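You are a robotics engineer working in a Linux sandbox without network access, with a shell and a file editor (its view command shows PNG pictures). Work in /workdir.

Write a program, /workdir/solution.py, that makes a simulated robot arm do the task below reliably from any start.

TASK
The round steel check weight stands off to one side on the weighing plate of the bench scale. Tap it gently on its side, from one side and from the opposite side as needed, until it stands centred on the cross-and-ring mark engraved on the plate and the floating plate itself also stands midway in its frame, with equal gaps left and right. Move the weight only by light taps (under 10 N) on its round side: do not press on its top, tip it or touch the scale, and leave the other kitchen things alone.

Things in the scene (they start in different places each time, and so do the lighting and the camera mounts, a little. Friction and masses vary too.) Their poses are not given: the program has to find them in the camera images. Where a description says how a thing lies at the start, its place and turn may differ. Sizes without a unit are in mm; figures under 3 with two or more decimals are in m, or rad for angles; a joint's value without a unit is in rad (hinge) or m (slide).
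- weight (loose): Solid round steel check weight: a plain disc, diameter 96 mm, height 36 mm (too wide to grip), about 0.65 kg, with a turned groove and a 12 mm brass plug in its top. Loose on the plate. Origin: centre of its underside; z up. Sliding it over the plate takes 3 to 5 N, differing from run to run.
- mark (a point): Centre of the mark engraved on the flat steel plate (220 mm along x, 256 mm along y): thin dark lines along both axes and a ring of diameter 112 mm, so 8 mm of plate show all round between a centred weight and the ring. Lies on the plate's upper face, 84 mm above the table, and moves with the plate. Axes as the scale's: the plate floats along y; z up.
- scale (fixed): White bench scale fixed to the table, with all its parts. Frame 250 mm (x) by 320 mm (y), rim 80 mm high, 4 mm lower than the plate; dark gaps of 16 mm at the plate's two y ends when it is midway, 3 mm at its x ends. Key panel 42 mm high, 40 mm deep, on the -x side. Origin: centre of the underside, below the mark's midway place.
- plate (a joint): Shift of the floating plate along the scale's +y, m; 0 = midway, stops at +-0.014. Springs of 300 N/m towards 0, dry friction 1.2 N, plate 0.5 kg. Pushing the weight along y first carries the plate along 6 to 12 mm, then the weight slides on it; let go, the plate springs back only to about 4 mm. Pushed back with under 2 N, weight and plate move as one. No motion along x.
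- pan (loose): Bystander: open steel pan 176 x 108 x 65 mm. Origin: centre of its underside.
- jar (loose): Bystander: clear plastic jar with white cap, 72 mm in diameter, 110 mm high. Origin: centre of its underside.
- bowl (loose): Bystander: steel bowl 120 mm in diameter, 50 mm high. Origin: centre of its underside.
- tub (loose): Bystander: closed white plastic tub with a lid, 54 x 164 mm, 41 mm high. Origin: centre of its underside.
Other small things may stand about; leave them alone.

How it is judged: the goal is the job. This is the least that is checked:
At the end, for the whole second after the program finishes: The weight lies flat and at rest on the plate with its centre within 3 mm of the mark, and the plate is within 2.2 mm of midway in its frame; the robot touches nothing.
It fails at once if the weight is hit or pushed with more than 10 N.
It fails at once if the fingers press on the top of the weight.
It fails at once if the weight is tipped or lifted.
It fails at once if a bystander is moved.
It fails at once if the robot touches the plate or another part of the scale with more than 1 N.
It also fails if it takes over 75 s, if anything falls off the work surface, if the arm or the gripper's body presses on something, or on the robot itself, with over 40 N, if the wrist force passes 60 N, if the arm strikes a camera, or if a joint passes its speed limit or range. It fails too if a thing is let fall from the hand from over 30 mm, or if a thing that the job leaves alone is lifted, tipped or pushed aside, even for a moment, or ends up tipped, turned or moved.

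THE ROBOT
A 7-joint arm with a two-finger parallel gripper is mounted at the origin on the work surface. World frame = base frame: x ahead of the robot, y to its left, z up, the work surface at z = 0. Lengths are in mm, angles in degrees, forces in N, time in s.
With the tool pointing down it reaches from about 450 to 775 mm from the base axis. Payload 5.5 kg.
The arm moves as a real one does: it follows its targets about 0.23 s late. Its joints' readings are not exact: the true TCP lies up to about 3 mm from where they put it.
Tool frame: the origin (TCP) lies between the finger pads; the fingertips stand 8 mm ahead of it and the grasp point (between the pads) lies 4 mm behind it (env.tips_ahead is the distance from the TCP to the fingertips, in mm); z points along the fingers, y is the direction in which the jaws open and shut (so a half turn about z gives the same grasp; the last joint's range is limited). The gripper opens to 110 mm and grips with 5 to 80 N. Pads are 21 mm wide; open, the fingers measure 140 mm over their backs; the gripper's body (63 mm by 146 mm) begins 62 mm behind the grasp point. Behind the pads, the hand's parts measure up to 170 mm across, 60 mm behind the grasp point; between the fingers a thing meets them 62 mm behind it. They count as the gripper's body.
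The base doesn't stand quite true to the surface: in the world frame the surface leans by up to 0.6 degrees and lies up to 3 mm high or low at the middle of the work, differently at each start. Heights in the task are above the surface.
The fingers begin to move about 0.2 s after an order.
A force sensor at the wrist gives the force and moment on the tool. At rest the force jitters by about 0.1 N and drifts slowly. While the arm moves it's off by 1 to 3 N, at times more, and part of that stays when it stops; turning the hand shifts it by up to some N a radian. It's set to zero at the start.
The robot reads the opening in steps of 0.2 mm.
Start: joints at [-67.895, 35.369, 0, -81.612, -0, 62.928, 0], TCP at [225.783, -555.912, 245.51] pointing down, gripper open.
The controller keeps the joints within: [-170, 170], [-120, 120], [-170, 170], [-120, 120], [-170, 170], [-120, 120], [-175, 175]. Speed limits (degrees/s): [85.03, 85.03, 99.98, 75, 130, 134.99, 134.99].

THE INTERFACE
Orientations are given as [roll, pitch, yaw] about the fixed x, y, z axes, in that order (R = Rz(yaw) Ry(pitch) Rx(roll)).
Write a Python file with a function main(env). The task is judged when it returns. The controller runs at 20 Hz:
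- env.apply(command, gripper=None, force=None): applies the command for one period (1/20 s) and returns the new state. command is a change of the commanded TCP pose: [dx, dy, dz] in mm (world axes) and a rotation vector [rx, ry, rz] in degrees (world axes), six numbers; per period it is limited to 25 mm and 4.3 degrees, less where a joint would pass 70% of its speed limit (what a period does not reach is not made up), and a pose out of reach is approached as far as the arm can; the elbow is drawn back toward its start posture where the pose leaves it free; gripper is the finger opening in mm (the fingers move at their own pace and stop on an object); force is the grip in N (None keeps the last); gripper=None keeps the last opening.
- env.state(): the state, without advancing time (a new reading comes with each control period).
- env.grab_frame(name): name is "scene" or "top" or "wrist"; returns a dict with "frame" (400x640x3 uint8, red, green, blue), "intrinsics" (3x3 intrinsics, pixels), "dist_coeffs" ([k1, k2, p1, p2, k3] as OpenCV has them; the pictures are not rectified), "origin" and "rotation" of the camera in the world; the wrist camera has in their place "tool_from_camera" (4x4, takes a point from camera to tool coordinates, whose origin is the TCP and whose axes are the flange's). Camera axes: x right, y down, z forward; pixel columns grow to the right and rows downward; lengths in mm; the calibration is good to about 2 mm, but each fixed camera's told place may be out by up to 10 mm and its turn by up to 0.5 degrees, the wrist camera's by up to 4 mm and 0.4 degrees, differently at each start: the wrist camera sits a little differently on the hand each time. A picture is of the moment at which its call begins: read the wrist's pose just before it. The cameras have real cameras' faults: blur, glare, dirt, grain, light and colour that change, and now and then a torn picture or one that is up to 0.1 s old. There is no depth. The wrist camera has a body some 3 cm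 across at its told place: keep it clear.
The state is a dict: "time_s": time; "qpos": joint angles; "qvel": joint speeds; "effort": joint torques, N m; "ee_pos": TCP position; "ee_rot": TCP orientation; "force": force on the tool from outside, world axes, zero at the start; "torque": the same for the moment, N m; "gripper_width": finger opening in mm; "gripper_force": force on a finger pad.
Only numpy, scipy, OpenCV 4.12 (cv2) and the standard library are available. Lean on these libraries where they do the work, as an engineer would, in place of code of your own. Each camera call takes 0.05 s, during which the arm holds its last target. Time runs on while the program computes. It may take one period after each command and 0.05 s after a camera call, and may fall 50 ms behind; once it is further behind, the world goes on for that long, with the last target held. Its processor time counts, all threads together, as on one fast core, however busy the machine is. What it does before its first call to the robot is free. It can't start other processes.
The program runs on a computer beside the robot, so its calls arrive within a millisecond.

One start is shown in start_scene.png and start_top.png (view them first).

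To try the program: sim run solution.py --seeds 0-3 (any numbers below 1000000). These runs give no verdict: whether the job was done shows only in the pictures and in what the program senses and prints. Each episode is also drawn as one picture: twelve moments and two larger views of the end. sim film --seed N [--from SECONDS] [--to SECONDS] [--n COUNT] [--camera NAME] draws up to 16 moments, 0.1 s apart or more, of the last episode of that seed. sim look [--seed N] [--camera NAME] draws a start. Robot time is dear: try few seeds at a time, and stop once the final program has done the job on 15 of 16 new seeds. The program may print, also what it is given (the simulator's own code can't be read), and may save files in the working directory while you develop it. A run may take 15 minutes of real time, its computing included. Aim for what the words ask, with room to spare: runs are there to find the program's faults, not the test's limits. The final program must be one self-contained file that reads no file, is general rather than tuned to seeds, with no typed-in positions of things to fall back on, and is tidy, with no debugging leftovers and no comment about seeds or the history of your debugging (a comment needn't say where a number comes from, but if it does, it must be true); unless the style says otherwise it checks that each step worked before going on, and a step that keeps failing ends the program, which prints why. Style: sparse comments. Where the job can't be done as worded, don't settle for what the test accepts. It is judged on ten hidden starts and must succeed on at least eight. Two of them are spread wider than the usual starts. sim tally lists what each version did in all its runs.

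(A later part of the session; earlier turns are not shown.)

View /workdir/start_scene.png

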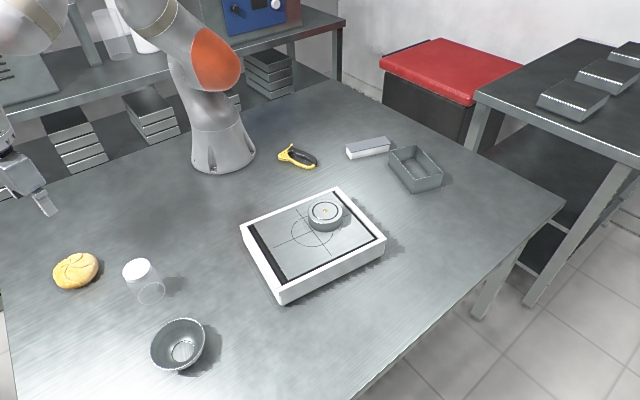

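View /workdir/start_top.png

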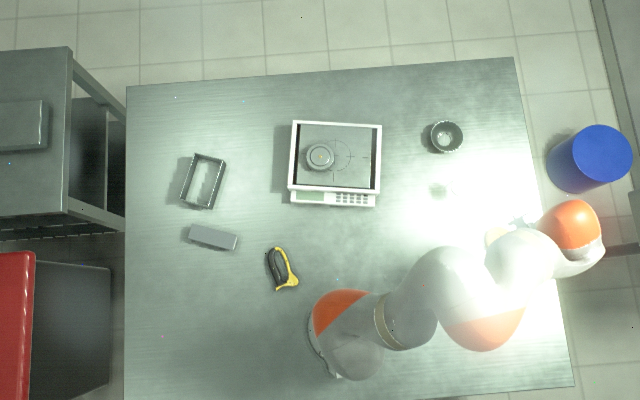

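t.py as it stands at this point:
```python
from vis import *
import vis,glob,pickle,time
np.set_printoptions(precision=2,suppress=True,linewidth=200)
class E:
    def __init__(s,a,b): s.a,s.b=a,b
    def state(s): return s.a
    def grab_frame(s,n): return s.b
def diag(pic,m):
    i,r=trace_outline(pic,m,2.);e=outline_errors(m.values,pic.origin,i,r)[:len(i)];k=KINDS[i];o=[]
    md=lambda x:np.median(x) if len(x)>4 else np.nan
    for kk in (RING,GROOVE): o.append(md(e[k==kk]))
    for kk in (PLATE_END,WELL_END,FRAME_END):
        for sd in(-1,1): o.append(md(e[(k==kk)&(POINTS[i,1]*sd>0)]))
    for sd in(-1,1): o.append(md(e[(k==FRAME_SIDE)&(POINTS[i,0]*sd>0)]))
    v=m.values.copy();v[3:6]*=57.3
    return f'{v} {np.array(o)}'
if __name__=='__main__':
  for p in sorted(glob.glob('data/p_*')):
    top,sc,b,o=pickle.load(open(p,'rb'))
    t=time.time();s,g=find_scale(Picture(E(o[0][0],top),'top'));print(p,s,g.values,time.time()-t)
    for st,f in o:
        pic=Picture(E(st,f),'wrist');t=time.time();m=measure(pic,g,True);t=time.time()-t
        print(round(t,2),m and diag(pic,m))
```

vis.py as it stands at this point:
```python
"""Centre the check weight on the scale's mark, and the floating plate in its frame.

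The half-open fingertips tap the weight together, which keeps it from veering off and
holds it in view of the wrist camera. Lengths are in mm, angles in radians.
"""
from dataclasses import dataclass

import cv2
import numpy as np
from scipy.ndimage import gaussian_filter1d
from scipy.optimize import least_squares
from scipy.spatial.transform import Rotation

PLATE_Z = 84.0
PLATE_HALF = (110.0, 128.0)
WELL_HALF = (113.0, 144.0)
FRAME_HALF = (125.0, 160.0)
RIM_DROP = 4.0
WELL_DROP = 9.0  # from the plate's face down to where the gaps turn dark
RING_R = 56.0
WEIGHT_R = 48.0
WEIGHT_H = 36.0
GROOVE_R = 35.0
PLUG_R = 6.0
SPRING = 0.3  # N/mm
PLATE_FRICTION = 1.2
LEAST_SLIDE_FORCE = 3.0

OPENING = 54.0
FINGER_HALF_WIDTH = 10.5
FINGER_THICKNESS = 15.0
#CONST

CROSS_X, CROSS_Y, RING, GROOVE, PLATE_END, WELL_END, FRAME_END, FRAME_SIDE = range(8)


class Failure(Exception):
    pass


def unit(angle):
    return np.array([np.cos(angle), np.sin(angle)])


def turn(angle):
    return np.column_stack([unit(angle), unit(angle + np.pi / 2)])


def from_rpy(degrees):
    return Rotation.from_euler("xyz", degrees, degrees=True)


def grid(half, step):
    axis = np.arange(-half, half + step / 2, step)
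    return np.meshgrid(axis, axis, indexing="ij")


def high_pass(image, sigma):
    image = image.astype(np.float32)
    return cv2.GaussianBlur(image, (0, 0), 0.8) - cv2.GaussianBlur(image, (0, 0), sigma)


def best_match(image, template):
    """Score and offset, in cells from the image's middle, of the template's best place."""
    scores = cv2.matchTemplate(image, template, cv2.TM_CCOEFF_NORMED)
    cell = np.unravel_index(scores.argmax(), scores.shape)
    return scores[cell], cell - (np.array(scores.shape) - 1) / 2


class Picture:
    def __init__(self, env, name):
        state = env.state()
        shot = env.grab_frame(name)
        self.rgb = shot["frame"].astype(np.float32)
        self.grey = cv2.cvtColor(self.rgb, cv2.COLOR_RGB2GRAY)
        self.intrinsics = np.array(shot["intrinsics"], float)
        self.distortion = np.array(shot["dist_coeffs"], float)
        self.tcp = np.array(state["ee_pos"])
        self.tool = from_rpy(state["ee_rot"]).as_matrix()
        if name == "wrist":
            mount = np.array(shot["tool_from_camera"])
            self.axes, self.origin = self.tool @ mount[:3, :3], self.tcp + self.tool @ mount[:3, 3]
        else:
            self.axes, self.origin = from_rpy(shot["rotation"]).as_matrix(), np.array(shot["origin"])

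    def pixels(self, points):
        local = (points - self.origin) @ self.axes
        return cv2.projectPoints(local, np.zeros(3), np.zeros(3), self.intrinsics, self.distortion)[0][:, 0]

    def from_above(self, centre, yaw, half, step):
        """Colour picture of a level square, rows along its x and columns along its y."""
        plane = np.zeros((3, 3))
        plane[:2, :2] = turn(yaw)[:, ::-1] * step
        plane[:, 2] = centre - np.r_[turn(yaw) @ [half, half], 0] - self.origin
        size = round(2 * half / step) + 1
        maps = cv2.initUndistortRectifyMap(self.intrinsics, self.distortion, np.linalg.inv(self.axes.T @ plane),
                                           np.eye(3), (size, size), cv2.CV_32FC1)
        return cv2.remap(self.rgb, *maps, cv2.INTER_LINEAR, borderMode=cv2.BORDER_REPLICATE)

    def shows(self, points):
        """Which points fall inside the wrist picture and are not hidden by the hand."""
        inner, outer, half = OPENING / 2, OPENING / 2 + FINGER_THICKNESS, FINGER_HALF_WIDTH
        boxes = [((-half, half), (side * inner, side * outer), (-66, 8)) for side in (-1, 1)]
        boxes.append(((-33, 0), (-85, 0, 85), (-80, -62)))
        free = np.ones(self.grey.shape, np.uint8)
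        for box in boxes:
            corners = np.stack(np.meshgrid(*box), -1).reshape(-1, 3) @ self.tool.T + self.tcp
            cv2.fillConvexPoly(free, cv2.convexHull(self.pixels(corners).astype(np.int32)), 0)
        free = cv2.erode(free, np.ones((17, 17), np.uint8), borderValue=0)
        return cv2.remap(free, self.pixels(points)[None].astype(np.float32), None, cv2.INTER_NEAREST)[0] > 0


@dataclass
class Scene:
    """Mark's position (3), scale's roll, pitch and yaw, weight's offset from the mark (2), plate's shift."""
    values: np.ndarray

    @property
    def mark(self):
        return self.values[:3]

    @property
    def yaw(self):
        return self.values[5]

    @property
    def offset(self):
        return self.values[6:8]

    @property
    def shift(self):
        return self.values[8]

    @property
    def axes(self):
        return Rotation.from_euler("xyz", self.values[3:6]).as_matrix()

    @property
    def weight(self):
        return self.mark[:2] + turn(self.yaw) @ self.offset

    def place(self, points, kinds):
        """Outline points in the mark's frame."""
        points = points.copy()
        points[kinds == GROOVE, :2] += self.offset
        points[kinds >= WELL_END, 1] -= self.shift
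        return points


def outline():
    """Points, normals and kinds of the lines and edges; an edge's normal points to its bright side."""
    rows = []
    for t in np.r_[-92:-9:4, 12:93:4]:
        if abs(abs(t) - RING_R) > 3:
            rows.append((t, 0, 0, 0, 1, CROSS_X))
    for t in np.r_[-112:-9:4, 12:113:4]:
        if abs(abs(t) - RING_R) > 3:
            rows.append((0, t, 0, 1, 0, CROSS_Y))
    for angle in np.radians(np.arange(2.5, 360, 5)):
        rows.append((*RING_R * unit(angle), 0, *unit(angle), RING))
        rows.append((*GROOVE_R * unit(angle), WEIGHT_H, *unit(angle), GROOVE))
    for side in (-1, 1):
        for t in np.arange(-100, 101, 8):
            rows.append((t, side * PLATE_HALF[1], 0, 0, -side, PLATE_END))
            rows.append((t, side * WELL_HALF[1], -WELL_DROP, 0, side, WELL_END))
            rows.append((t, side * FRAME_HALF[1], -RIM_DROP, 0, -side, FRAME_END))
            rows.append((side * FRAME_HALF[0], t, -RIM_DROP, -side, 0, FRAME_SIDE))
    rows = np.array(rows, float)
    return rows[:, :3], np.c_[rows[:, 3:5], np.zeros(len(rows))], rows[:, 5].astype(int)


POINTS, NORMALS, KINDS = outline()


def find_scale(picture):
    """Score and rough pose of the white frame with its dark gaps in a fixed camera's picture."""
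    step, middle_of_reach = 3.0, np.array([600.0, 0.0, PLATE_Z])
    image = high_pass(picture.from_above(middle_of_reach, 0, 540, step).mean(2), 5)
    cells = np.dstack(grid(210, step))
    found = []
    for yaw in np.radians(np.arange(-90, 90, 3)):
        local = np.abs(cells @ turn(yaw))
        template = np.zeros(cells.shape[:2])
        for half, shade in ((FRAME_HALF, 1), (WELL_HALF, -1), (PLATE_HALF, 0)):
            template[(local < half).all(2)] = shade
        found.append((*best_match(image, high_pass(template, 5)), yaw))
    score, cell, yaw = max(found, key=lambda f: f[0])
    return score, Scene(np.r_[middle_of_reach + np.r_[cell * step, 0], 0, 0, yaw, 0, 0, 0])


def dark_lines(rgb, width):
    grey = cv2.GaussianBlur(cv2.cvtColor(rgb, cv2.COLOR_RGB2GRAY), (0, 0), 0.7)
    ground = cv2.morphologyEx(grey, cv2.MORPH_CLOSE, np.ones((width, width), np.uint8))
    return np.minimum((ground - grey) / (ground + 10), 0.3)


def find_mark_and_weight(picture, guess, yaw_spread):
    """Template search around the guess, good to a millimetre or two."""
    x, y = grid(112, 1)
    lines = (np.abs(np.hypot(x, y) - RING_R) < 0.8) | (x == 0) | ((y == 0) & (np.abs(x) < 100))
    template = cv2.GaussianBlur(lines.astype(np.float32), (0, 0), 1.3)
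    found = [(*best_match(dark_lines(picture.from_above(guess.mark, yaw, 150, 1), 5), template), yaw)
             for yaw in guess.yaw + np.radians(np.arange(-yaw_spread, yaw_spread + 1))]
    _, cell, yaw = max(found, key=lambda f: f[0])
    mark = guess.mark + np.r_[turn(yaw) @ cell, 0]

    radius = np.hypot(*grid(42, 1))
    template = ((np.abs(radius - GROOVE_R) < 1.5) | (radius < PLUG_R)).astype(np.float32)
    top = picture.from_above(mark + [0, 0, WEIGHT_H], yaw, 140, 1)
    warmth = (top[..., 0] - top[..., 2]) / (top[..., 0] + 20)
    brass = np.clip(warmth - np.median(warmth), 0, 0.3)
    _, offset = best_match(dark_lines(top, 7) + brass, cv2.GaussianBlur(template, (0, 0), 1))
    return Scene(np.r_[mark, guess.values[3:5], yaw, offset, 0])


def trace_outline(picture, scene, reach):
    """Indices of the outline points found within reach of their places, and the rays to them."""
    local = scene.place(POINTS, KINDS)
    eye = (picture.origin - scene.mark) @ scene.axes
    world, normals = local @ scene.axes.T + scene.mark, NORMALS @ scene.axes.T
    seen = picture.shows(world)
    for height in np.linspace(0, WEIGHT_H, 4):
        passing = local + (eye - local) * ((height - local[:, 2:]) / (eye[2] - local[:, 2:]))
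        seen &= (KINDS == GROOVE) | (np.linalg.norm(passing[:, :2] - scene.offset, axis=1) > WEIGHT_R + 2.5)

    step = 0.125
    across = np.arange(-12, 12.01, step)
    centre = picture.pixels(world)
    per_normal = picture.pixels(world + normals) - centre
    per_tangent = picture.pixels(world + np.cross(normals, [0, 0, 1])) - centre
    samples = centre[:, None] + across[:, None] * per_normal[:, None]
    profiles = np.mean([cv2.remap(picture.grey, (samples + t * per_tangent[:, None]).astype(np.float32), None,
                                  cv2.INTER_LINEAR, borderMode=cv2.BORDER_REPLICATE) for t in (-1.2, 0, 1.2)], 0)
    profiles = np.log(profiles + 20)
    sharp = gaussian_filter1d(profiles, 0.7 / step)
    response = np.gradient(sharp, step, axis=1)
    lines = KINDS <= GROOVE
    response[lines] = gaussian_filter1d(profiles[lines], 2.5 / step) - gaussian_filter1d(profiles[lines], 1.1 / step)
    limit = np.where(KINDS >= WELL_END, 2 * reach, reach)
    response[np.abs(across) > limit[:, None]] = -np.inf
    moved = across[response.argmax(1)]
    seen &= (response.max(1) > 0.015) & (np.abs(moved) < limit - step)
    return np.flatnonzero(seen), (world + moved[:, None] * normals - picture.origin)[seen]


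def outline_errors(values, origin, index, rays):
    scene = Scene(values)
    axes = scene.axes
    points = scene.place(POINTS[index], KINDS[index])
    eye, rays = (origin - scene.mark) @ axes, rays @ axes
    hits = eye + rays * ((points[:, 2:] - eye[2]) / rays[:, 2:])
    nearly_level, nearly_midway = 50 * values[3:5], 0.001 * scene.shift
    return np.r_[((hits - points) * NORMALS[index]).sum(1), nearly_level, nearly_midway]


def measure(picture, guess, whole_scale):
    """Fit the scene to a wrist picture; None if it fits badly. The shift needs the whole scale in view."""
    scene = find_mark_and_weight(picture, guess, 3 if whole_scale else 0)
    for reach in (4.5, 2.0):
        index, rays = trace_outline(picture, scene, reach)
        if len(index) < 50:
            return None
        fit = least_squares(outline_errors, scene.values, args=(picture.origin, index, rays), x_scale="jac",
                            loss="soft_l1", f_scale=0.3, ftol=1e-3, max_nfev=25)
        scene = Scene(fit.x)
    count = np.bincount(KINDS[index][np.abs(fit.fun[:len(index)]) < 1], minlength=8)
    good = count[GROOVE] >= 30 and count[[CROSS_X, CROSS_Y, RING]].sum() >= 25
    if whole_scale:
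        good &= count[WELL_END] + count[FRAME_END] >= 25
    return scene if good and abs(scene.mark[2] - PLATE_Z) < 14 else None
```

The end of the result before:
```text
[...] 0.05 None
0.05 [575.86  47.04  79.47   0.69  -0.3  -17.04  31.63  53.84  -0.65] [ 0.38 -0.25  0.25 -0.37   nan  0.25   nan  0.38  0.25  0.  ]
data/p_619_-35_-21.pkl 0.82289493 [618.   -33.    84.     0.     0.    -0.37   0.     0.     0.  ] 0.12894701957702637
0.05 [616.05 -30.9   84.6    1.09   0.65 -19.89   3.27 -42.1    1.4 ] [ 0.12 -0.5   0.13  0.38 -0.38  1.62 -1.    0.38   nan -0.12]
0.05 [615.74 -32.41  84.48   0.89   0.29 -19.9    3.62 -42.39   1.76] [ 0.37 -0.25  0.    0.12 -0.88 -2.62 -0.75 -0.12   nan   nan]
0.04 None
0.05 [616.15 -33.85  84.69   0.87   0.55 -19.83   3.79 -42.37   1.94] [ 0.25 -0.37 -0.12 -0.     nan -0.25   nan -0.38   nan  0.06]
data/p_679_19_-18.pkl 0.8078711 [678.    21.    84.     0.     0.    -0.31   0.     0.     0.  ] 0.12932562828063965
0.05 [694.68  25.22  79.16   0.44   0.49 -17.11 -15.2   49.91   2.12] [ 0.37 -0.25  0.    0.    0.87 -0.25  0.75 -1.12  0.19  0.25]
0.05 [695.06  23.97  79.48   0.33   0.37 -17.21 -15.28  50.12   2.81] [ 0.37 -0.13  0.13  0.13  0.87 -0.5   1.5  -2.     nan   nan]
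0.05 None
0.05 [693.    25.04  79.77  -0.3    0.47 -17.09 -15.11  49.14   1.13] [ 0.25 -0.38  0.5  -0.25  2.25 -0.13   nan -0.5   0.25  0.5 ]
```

```bash
cd /workdir; cat > t2.py <<'E'
from t import *
rows=[]
for p in sorted(glob.glob('data/p_*')):
    top,sc,b,o=pickle.load(open(p,'rb'))
    s,g=find_scale(Picture(E(o[0][0],top),'top'));r=[]
    for j,sd in ((0,-1),(0,1),(1,-1),(1,1),(3,1)):
        pic=Picture(E(*o[j]),'wrist');m=measure(pic,g,True)
        ys=np.arange(120,170,.125);X,Y=np.meshgrid(np.arange(-40,40,2.),ys,indexing='ij')
        P=np.c_[X.ravel(),sd*Y.ravel()-m.shift,X.ravel()*0-4]@m.axes.T+m.mark
        pr=cv2.remap(pic.grey,pic.pixels(P).reshape(*X.shape,2).astype('f4'),None,1).mean(0)
        I=np.full((270,400,3),255,np.uint8);I[:12]=pr[None,:,None]
        for y in(120,144,160): I[:,int((y-120)*8)]=(0,0,255)
        cv2.polylines(I,[np.c_[np.arange(400),268-pr].astype('i4')],False,(0,0,0));r.append(I)
    rows.append(np.hstack(r))
cv2.imwrite('m.png',np.vstack(rows))
E
python3 t2.py
```

View /workdir/m.png

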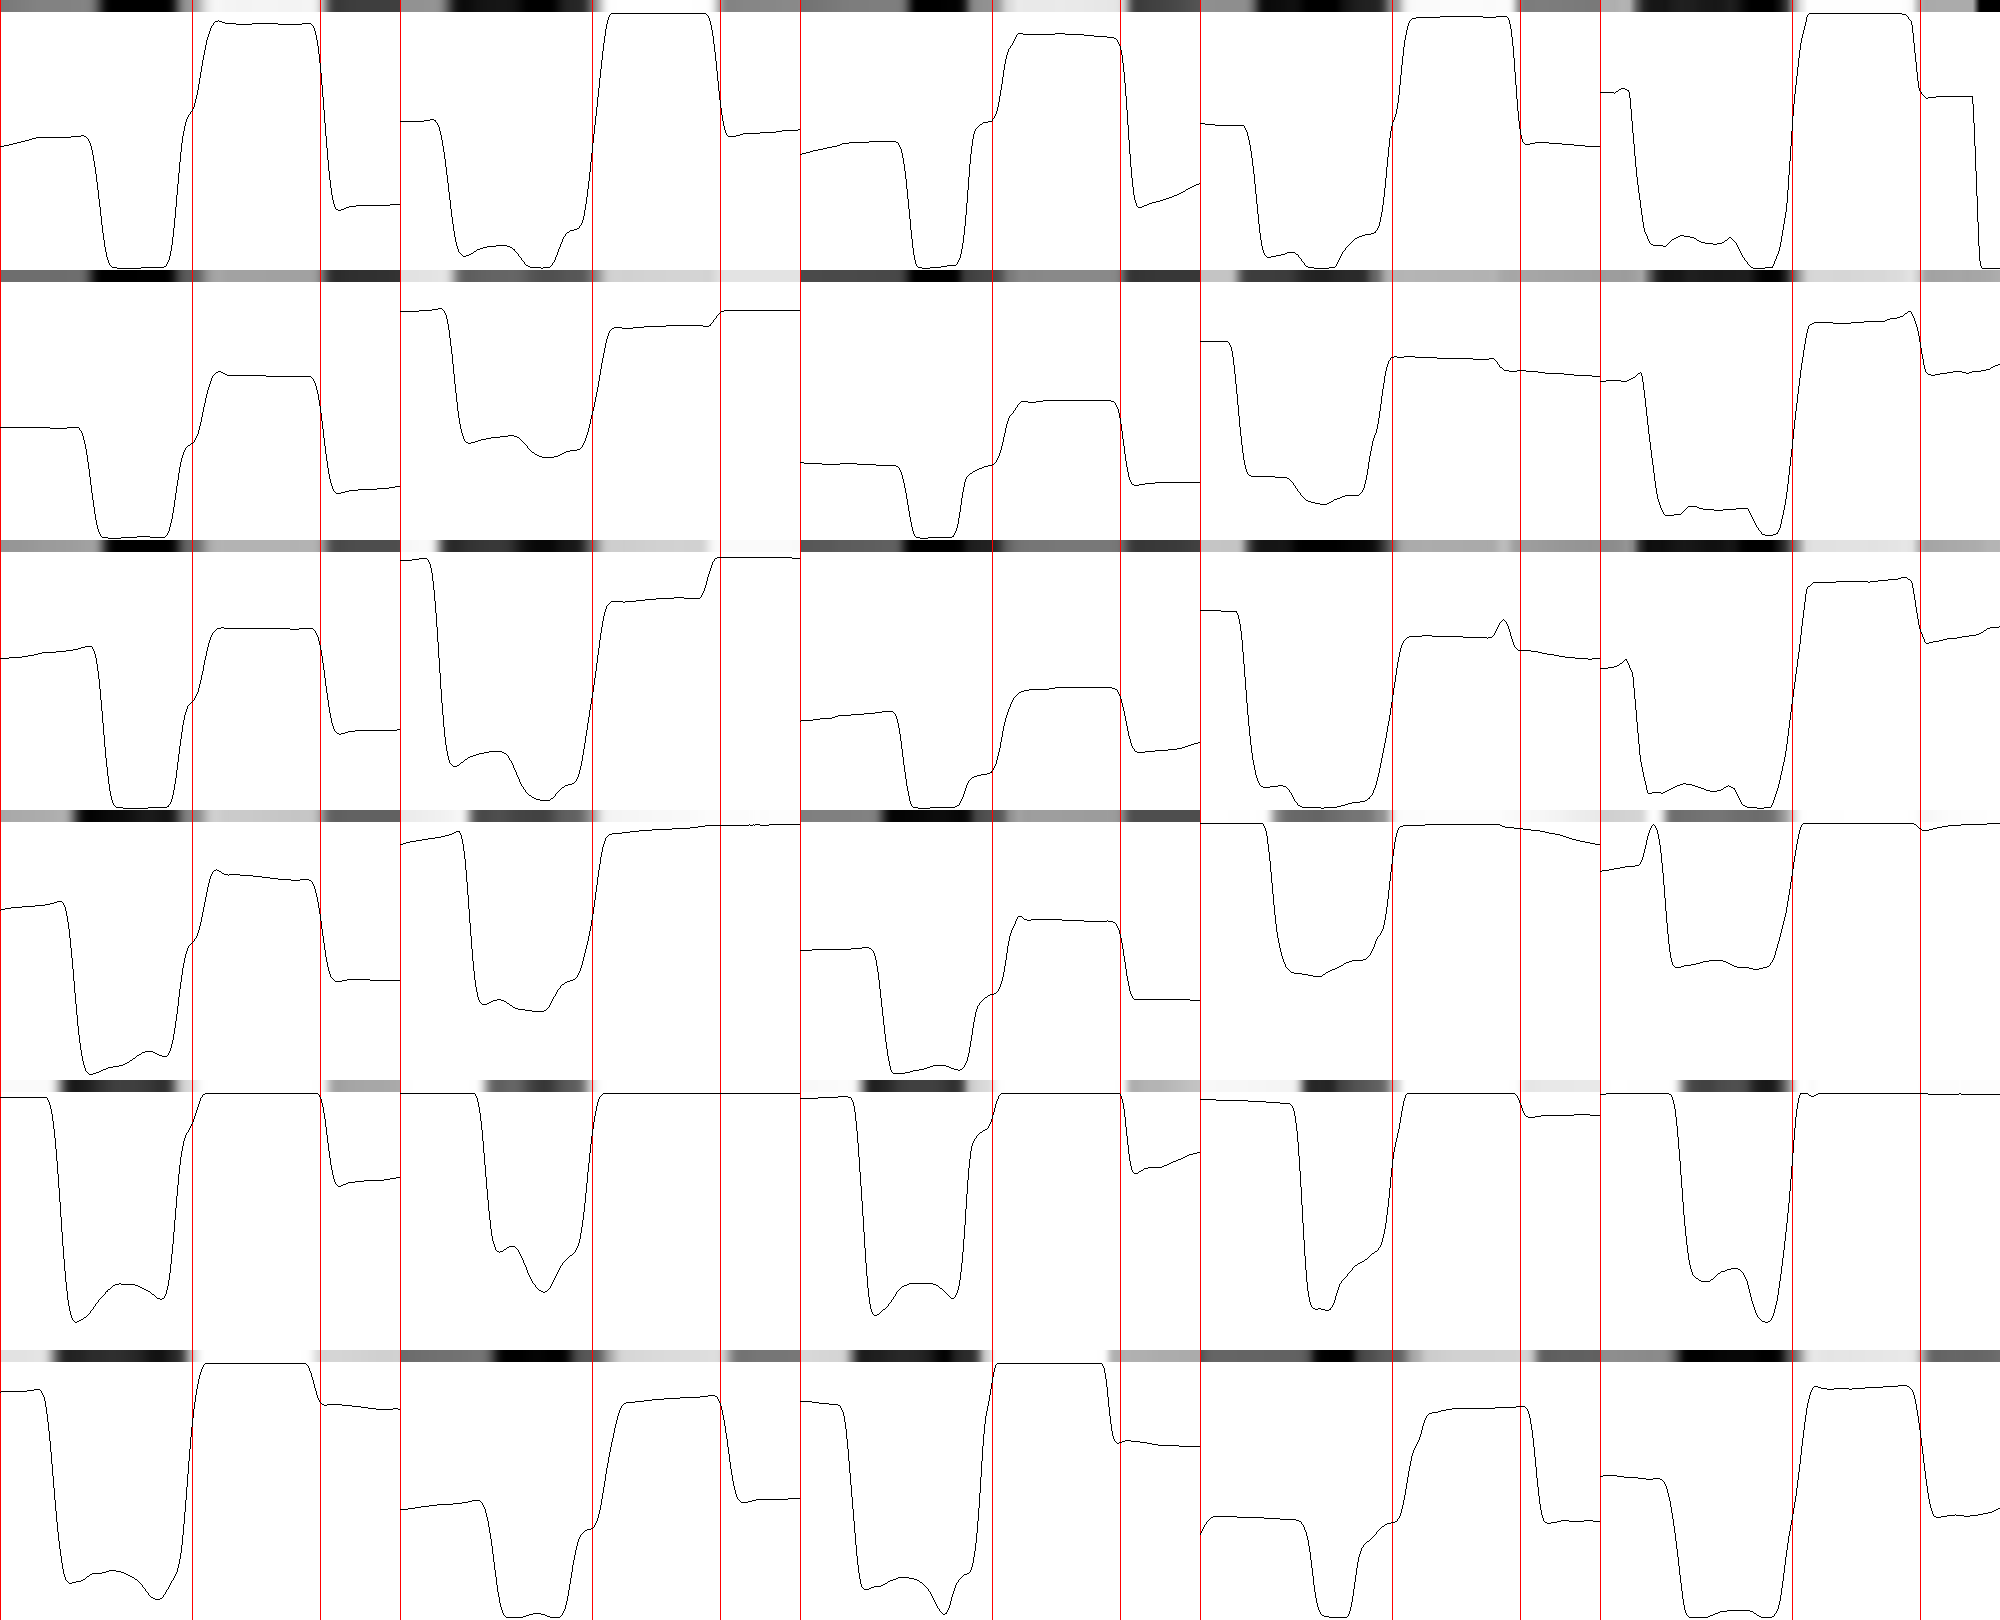

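```bash
cd /workdir; python3 - <<'E'
s=open('vis.py').read()
s=s.replace("WELL_DROP = 9.0  # from the plate's face down to where the gaps turn dark\n","")
s=s.replace("-WELL_DROP","-RIM_DROP").replace("GROOVE_R = 35.0","GROOVE_R = 34.6").replace("(-80, -62)","(-90, -73)")
s=s.replace("""    for height in np.linspace(0, WEIGHT_H, 4):""","""    # Seen at a slant, the rim's inner wall would be taken for its edge.
    seen &= (KINDS != WELL_END) | (np.abs(local[:, 1] - eye[1]) < 0.2 * eye[2])
    for height in np.linspace(0, WEIGHT_H, 4):""")
a=s.index("    profiles = np.log(");b=s.index("    limit = np.where")
s=s[:a]+"""    response = gaussian_filter1d(profiles, 0.7 / step, order=1) / step
    response[KINDS >= FRAME_END] = np.abs(response[KINDS >= FRAME_END])
    lines = KINDS <= GROOVE
    response[lines] = gaussian_filter1d(profiles[lines], 2.5 / step) - gaussian_filter1d(profiles[lines], 1.1 / step)
    response /= profiles.mean(1, keepdims=True) + 20
"""+s[b:]
s=s.replace("(response.max(1) > 0.015)","(response.max(1) > np.where(lines, 0.015, 0.03))")
open('vis.py','w').write(s)
E
python3 t.py
cat > const.txt <<'E'
TOOL_LENGTH = 276.0
WRIST_REACH = (435.0, 800.0)
MAX_TWIST = np.radians(158)
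LEAN = np.radians(3)  # the tips lead, so they meet the weight's side below its edge
PERIOD = 0.05

SURVEY_HEIGHT = 172.0  # TCP over the plate
HOVER_HEIGHT = 64.0
TAP_HEIGHT = 23.0
STANDOFF = 10.0
TAP_SPEED = 16.0
MAX_SLIDE = 16.0
CENTRED = 1.4
MIDWAY = 0.9
DEADLINE = 69.0
E
cat > mot.txt <<'E'


def orientation(pose):
    """Tool orientation for (x, y, z, heading); the camera's side of the hand faces the heading."""
    ahead = unit(pose[3])
    wrist = pose[:2] - TOOL_LENGTH * np.tan(LEAN) * ahead
    wrist *= np.clip(np.linalg.norm(wrist), *WRIST_REACH) / np.linalg.norm(wrist)
    z = np.r_[pose[:2] - wrist, -TOOL_LENGTH]
    y = np.cross(z, np.r_[-ahead, 0])
    axes = np.column_stack([np.cross(y, z), y, z])
    return Rotation.from_matrix(axes / np.linalg.norm(axes, axis=0))


def reachable_heading(direction, place):
    bearing = np.arctan2(place[1], place[0])
    along, across = direction @ turn(bearing)
    return bearing + np.clip(np.arctan2(across, along), -MAX_TWIST, MAX_TWIST)


class Arm:
    def __init__(self, env):
        self.env = env
        state = env.state()
        self.rotation = from_rpy(state["ee_rot"])
        ahead = -self.rotation.as_matrix()[:, 0]
        self.pose = np.r_[state["ee_pos"], np.arctan2(ahead[1], ahead[0])]

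    def command(self, pose):
        rotation = orientation(pose)
        change = np.r_[pose[:3] - self.pose[:3], (rotation * self.rotation.inv()).as_rotvec(degrees=True)]
        self.pose, self.rotation = pose, rotation
        return self.env.apply(change, gripper=OPENING)

    def move(self, xy, z=None, heading=None, speed=250.0, force_limit=None):
        """Move in polar coordinates round the base. False if the force limit stopped it."""
        target = np.r_[xy, self.pose[2] if z is None else z, self.pose[3] if heading is None else heading]
        seconds = max(np.linalg.norm(target[:3] - self.pose[:3]) / speed,
                      abs(target[3] - self.pose[3]) / np.radians(75))
        ramp = 2 + int(speed / 45)
        rates = np.convolve(np.ones(int(seconds / PERIOD) + 1), np.ones(ramp))
        start, end = (np.r_[np.hypot(*p[:2]), np.arctan2(p[1], p[0]), p[2:]] for p in (self.pose, target))
        unloaded = np.array(self.env.state()["force"])
        for share in np.cumsum(rates) / rates.sum():
            polar = start + share * (end - start)
            state = self.command(np.r_[polar[0] * unit(polar[1]), polar[2:]])
            if force_limit and np.linalg.norm(state["force"] - unloaded) > force_limit:
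                return False
        return True

    def settle(self):
        for count in range(30):
            state = self.command(self.pose)
            if count >= 6 and np.linalg.norm(state["ee_pos"] - self.pose[:3]) < 0.5:
                return
        # The controller drops what it could not follow, so take up from where the arm is.
        self.pose = np.r_[state["ee_pos"], self.pose[3]]
        self.rotation = from_rpy(state["ee_rot"])


class Job:
    def __init__(self, env):
        self.env = env
        self.arm = Arm(env)
        self.scene = None
        self.slide_force = LEAST_SLIDE_FORCE
        # Centre of the weight, ahead and left of the TCP, when both fingertips touch it.
        self.seat = np.array([FINGER_HALF_WIDTH + np.sqrt(WEIGHT_R ** 2 - (OPENING / 2) ** 2), 0])

    def time_left(self):
        return DEADLINE - self.env.state()["time_s"]

    def locate(self):
        for camera in ("top", "scene") * 3:
            score, scene = find_scale(Picture(self.env, camera))
            if score > 0.5:
                self.scene = scene
                return
        raise Failure("the fixed cameras do not show the scale")

    def look(self, whole_scale=False):
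        """Update the scene from two wrist pictures that agree."""
        compared = [0, 1, 6, 7, 8] if whole_scale else [0, 1, 6, 7]
        earlier = []
        for _ in range(8):
            scene = measure(Picture(self.env, "wrist"), self.scene, whole_scale)
            if scene is None:
                continue
            for other in earlier:
                if np.abs(scene.values - other.values)[compared].max() < 0.5:
                    self.scene = Scene((scene.values + other.values) / 2)
                    return self.scene
            earlier.append(scene)
        raise Failure("the wrist camera does not show the mark and the weight clearly")

    def survey(self, side):
        """Measure from high over the gap at the +y (1) or -y (-1) end; side 0 keeps the hand facing +x."""
        mark, axes = self.scene.mark, turn(self.scene.yaw)
        ahead, place = ((0, side), (0, 28 * side)) if side else ((1, 0), (-20, -130))
        heading = reachable_heading(axes @ ahead, mark)
        for dodge in (0, -45, 45):
            self.arm.move(mark[:2] + axes @ np.add(place, (dodge, 0)), mark[2] + SURVEY_HEIGHT, heading, speed=330)
            self.arm.settle()
            with suppress(Failure):
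                return self.look(whole_scale=True)
        raise Failure("the wrist camera does not show the scale clearly")

    def seated_at(self, heading):
        return self.scene.weight - turn(heading) @ self.seat

    def lower_behind_weight(self, direction):
        heading = reachable_heading(turn(self.scene.yaw) @ direction, self.scene.weight)
        self.arm.move(self.seated_at(heading) - STANDOFF * unit(heading), self.scene.mark[2] + HOVER_HEIGHT, heading)
        self.arm.settle()
        self.look()
        if not self.arm.move(self.seated_at(heading) - STANDOFF * unit(heading), self.scene.mark[2] + TAP_HEIGHT,
                             speed=70, force_limit=5):
            raise Failure("the fingers met something on the way down")
        self.arm.settle()
        self.look()

    def rise(self):
        self.arm.move(self.arm.pose[:2] - STANDOFF * unit(self.arm.pose[3]), speed=40)
        self.arm.move(self.arm.pose[:2], self.scene.mark[2] + HOVER_HEIGHT, speed=150)

    def tap(self, touch, stroke):
        """Meet the weight at `touch`, go on by `stroke` (scale's axes) and look. Returns where it ended."""
        hand = turn(self.arm.pose[3])
        along, across = turn(self.scene.yaw) @ stroke @ hand
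        along = max(along, 0)
        end = touch + hand @ [along, np.clip(across, -0.7 * along, 0.7 * along)]
        if not self.arm.move(end, speed=TAP_SPEED, force_limit=8.5):
            raise Failure("the weight resists too much")
        self.arm.settle()
        self.look()
        return end

    def stroke_for(self, slide, shift):
        """The slide plus the way that the plate gives before the weight slips on it."""
        side = np.sign(slide[1])
        slips_at = (self.slide_force * abs(slide[1]) / np.linalg.norm(slide) - PLATE_FRICTION) / SPRING
        return slide + [0, side * max(slips_at - side * shift, 0)]

    def shift_gauge(self, shift):
        """Low down the gaps are out of view, so the plate is followed by its mark."""
        start, axis = self.scene.mark, self.scene.axes[:, 1]
        return lambda: shift + (self.scene.mark - start) @ axis

    def centre_weight(self):
        shift = self.scene.shift
        self.lower_behind_weight(self.stroke_for(-self.scene.offset, shift))
        plate_shift = self.shift_gauge(shift)
        heading = self.arm.pose[3]
        ahead = unit(heading - self.scene.yaw)
        touch = self.seated_at(heading)
        for _ in range(12):
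            wanted = -self.scene.offset
            if wanted @ ahead < 0.4 or self.time_left() < 3:
                return
            distance = np.linalg.norm(wanted)
            length = min(MAX_SLIDE, distance - 2) if distance > 6 else distance
            touch = self.tap(touch, self.stroke_for(wanted * length / distance, shift))
            shift = plate_shift()
            free_play = PLATE_FRICTION / SPRING
            spring_back = np.clip(shift, -free_play, free_play) - shift
            if np.linalg.norm(self.scene.offset + wanted) > 6:
                self.seat = (self.scene.weight - touch) @ turn(heading)
            self.arm.move(touch + spring_back * self.scene.axes[:2, 1] - 2 * unit(heading), speed=25)
        raise Failure("the taps do not bring the weight to the mark")

    def centre_plate(self):
        shift = self.scene.shift
        side = -np.sign(shift)
        self.lower_behind_weight(np.array([0, side]))
        plate_shift = self.shift_gauge(shift)
        heading = self.arm.pose[3]
        touch = self.seated_at(heading) - 1.5 * unit(heading)
        for _ in range(8):
            if -side * plate_shift() < 0.3 or self.time_left() < 1:
                return
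            touch = self.tap(touch, np.array([0, -plate_shift()]))
        raise Failure("the taps do not bring the plate midway")

    def run(self):
        self.locate()
        scene = self.survey(0)
        failures = 0
        while np.linalg.norm(scene.offset) > CENTRED or abs(scene.shift) > MIDWAY:
            # Sliding the weight upsets the plate, so it needs time for both.
            slide = np.linalg.norm(scene.offset) > CENTRED and self.time_left() > 20
            if not slide and (abs(scene.shift) <= MIDWAY or self.time_left() < 7):
                raise Failure(f"out of time with the {self.summary()}")
            side = np.copysign(1, scene.offset[1] if slide else -scene.shift)
            try:
                if slide:
                    self.centre_weight()
                else:
                    self.centre_plate()
            except Failure as failure:
                failures += 1
                if failures == 3 or self.time_left() < 10:
                    raise
                print(f"Trying again: {failure}")
            finally:
                self.rise()
            scene = self.survey(side)

    def summary(self):
        return (f"weight {np.linalg.norm(self.scene.offset):.1f} mm from the mark, "
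                f"plate {abs(self.scene.shift):.1f} mm from midway")


def main(env):
    cv2.setNumThreads(1)
    job = Job(env)
    try:
        job.run()
    except Failure as failure:
        print(f"Stopped: {failure}")
    else:
        print(f"Done: {job.summary()}")
E
python3 - <<'E'
s=open('vis.py').read().replace("#CONST\n",open('const.txt').read()).replace("from dataclasses","from contextlib import suppress\nfrom dataclasses")+open('mot.txt').read()
s=s.replace("        self.slide_force = LEAST_SLIDE_FORCE\n","").replace("self.slide_force","LEAST_SLIDE_FORCE")
open('solution.py','w').write(s)
E
cat > dbg.txt <<'E'

import pickle
np.set_printoptions(precision=2,suppress=True,linewidth=200)
_main=main;_look=Job.look;J=[];LOG=[]
def look(self,whole_scale=False):
    J[:]=[self];n=len(LOG);g=self.scene.values.copy()
    try: s=_look(self,whole_scale)
    finally:
        for l in LOG[n:]: l+= [g,whole_scale]
    st=self.env.state()
    print(f"{st['time_s']:.1f} n{len(LOG)-n} mark",s.mark,'off',s.offset,f'sh {s.shift:.2f}' if whole_scale else '','rel',(s.weight-self.arm.pose[:2])@turn(self.arm.pose[3]),f'h {np.degrees(self.arm.pose[3]-s.yaw):.0f} q7 {st["qpos"][6]:.0f} F',st['force'])
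    return s
Job.look=look
class W:
    def __init__(s,e): s.e=e;s.state=e.state;s.apply=e.apply
    def grab_frame(s,n):
        st=s.e.state();f=s.e.grab_frame(n);LOG.append([st,f]);return f
def main(env):
    w=W(env);_main(w);j=J[0];print('END',env.state()['time_s'])
    m=j.scene;h=j.arm.pose[3]
    if env.state()['time_s']<68:
        j.arm.move(m.mark[:2]-turn(h)@[78,-19],m.mark[2]+130);j.arm.settle();j.look()
    pickle.dump(LOG,open(f'data/r_{m.mark[0]:.0f}_{m.mark[1]:.0f}.pkl','wb'))
E
cat solution.py dbg.txt > dev.py; sim run dev.py --seeds 2-3
```

```text
data/p_556_46_3.pkl 0.8142782 [555.    48.    84.     0.     0.     0.05   0.     0.     0.  ] 0.14230680465698242
0.06 [557.52  56.74  80.38   0.58  -0.74   2.76 -21.72 -42.26  -2.99] [ 0.25  0.12  0.25  0.44   nan   nan -0.13 -0.13  0.5  -0.12]
0.05 [557.69  55.15  80.62   0.47  -0.47   2.69 -21.61 -42.42  -3.06] [ 0.37  0.12  0.5   0.38   nan   nan -0.12 -0.12  1.25   nan]
0.05 None
0.05 [555.89  55.16  80.16   0.16  -0.64   2.78 -21.55 -42.49  -3.46] [ 0.38  0.13  0.5   0.19   nan   nan -0.25 -0.13  0.12  0.12]
data/p_571_166_18.pkl 0.85765356 [570.   165.    84.     0.     0.     0.31   0.     0.     0.  ] 0.1375577449798584
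0.05 [580.4  152.01  79.63   0.42   0.35  17.6    3.47 -18.52  -1.5 ] [ 0.25  0.13  0.25  0.5    nan   nan -0.12 -0.12  0.13  0.  ]
0.05 [580.94 150.83  80.17   0.31   0.36  17.56   3.58 -18.86  -1.66] [ 0.25  0.25  0.25  0.5    nan   nan  0.   -0.06 -0.     nan]
0.05 None
0.05 [580.25 145.55  79.84   0.3    0.54  17.56   3.47 -18.6   -2.25] [ 0.25  0.13  0.25 -0.     nan  0.25   nan  0.12  0.12  0.12]
data/p_571_37_-9.pkl 0.8272967 [570.    39.    84.     0.     0.    -0.16   0.     0.     0.  ] 0.1341841220855713
0.05 [580.    37.73  76.92   0.93  -0.15  -9.32  31.59   7.68  -3.07] [ 0.5   0.13  0.5   0.38   nan   nan -0.12 -0.13  0.   -0.12]
0.05 [580.11  36.37  78.02   0.41  -0.1   -9.3   31.76   7.36  -4.04] [0.25 0.12 1.25 0.13  nan  nan 0.13 0.13 0.25  nan]
0.05 None
0.05 [577.59  41.23  77.16   0.78  -0.11  -9.29  31.75   7.16  -3.52] [ 0.25  0.12  0.56 -0.     nan   nan -0.25 -0.12  0.25  0.25]
data/p_586_49_-14.pkl 0.836885 [585.    51.    84.     0.     0.    -0.26   0.     0.     0.  ] 0.13369178771972656
0.06 [573.8   50.25  79.06   0.77  -0.14 -17.09  31.42  54.28   0.46] [ 0.5   0.12  0.5   0.25   nan   nan -0.   -0.06  0.31 -0.25]
0.05 [573.77  49.21  79.44   0.76  -0.   -17.14  31.6   54.58   0.73] [ 0.5   0.13  0.25  0.5    nan   nan -0.   -0.     nan   nan]
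0.05 None
0.05 [575.82  47.08  79.77   0.77  -0.37 -17.06  31.71  53.89  -0.17] [ 0.37  0.12  0.75 -0.13   nan  0.19 -0.25  0.12  0.38  0.25]
data/p_619_-35_-21.pkl 0.82289493 [618.   -33.    84.     0.     0.    -0.37   0.     0.     0.  ] 0.13053059577941895
0.05 [615.95 -30.7   84.02   0.98   0.34 -19.85   3.42 -42.34   2.51] [ 0.25 -0.    0.25  0.38   nan   nan -0.06 -0.88   nan -0.13]
0.05 [615.82 -32.36  84.66   0.75   0.2  -19.82   3.65 -42.52   2.04] [ 0.25  0.12  0.5   0.38   nan   nan -0.12 -0.25   nan   nan]
0.05 None
0.05 [616.17 -33.79  84.82   0.46   0.67 -19.83   3.62 -42.38   2.2 ] [ 0.13 -0.12  1.    0.25   nan  0.06 -0.44 -0.88   nan  0.12]
data/p_679_19_-18.pkl 0.8078711 [678.    21.    84.     0.     0.    -0.31   0.     0.     0.  ] 0.13412737846374512
0.05 [694.64  25.25  78.82   0.44   0.58 -17.13 -15.31  49.97   1.12] [ 0.38  0.13  0.38  0.37   nan   nan -0.38 -0.12  0.31  0.25]
0.05 [695.07  23.94  79.64   0.38   0.39 -17.21 -15.25  50.02   1.23] [ 0.38  0.13  0.5   0.62   nan   nan -0.   -0.   -0.13   nan]
0.05 None
0.05 [692.94  24.71  79.15   0.01   0.6  -17.12 -15.24  49.63   0.72] [ 0.37  0.12  0.63  0.     nan   nan -0.5  -0.12  0.25  0.38]
seed 2: ran (29.92 s, 0.17 s of it while the program computed)
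  peaks (forces smoothed over 0.04 s; joint_speed as a share of its limit): {'wrist_N': 1.78, 'joint_speed': 0.59}
  printed:
    3.0 n2 mark [576.11  49.6   79.83] off [31.38 54.44] sh 0.92 rel [ 45.07 179.65] h 2 q7 13 F [ 0.11  0.03 -0.07]
    5.6 n2 mark [576.19  51.28  79.17] off [31.66 54.06]  rel [59.15 -0.68] h -118 q7 142 F [-0.53 -0.22  0.18]
    Trying again: the wrist camera does not show the mark and the weight clearly
    11.6 n2 mark [575.18  47.33  79.94] off [31.58 53.32] sh -0.34 rel [ 21.21 -31.84] h 90 q7 -56 F [-0.29  0.18 -0.06]
    15.2 n2 mark [576.4   51.15  78.82] off [31.81 54.04]  rel [55.9  -2.09] h -119 q7 139 F [-0.6   0.04 -0.02]
    Trying again: the wrist camera does not show the mark and the weight clearly
    21.2 n2 mark [575.22  47.37  79.99] off [31.5  53.31] sh -0.29 rel [ 21.3  -31.54] h 90 q7 -56 F [-0.7   0.55  0.06]
    24.9 n2 mark [576.38  51.16  78.78] off [31.81 54.05]  rel [55.9  -2.06] h -119 q7 139 F [-0.3  -0.35  0.3 ]
    Stopped: the wrist camera does not show the mark and the weight clearly
    END 27.325
    28.6 n2 mark [577.22  51.48  78.5 ] off [31.73 54.29]  rel [ 14.32 -16.95] h -119 q7 143 F [-0.14 -0.25 -0.13]
seed 3: ran (18.52 s, 0.12 s of it while the program computed)
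  peaks (forces smoothed over 0.04 s; joint_speed as a share of its limit): {'wrist_N': 1.74, 'joint_speed': 0.55}
  printed:
    3.0 n2 mark [559.3   56.47  82.03] off [-21.49 -41.96] sh -2.50 rel [ 3.01 96.4 ] h 0 q7 -6 F [-0.33 -0.29 -0.32]
    4.7 n2 mark [557.89  55.01  80.98] off [-21.79 -42.27]  rel [57.92  0.99] h 67 q7 -65 F [-0.53 -0.14 -0.29]
    6.0 n2 mark [557.51  53.82  83.85] off [-21.1  -40.38]  rel [60.94 -0.02] h 66 q7 -69 F [-0.44 -0.32 -0.1 ]
    8.6 n2 mark [557.42  57.56  82.14] off [-14.58 -21.58]  rel [50.77  1.11] h 66 q7 -70 F [-0.86 -1.62  0.24]
    10.6 n2 mark [557.22  57.78  81.3 ] off [-5.5  -5.57]  rel [50.61  1.12] h 66 q7 -70 F [-1.21 -1.62  0.33]
    11.9 n2 mark [557.    57.7   80.83] off [-1.26  0.34]  rel [50.52  1.17] h 66 q7 -70 F [-1.25 -1.46  0.2 ]
    15.8 n2 mark [559.15  57.51  79.92] off [-0.76  1.02] sh 0.38 rel [-28.72   1.38] h -90 q7 82 F [ 0.3  -0.07 -0.35]
    Done: weight 1.3 mm from the mark, plate 0.4 mm from midway
    END 15.775
    17.2 n2 mark [557.46  57.35  78.96] off [-0.85  0.44]  rel [ 77.64 -21.55] h -90 q7 97 F [ 0.11 -0.07 -0.14]
seed 2 drawn, picture: /workdir/pics/film_9_2.png
seed 3 drawn, picture: /workdir/pics/film_9_3.png
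2 run
```

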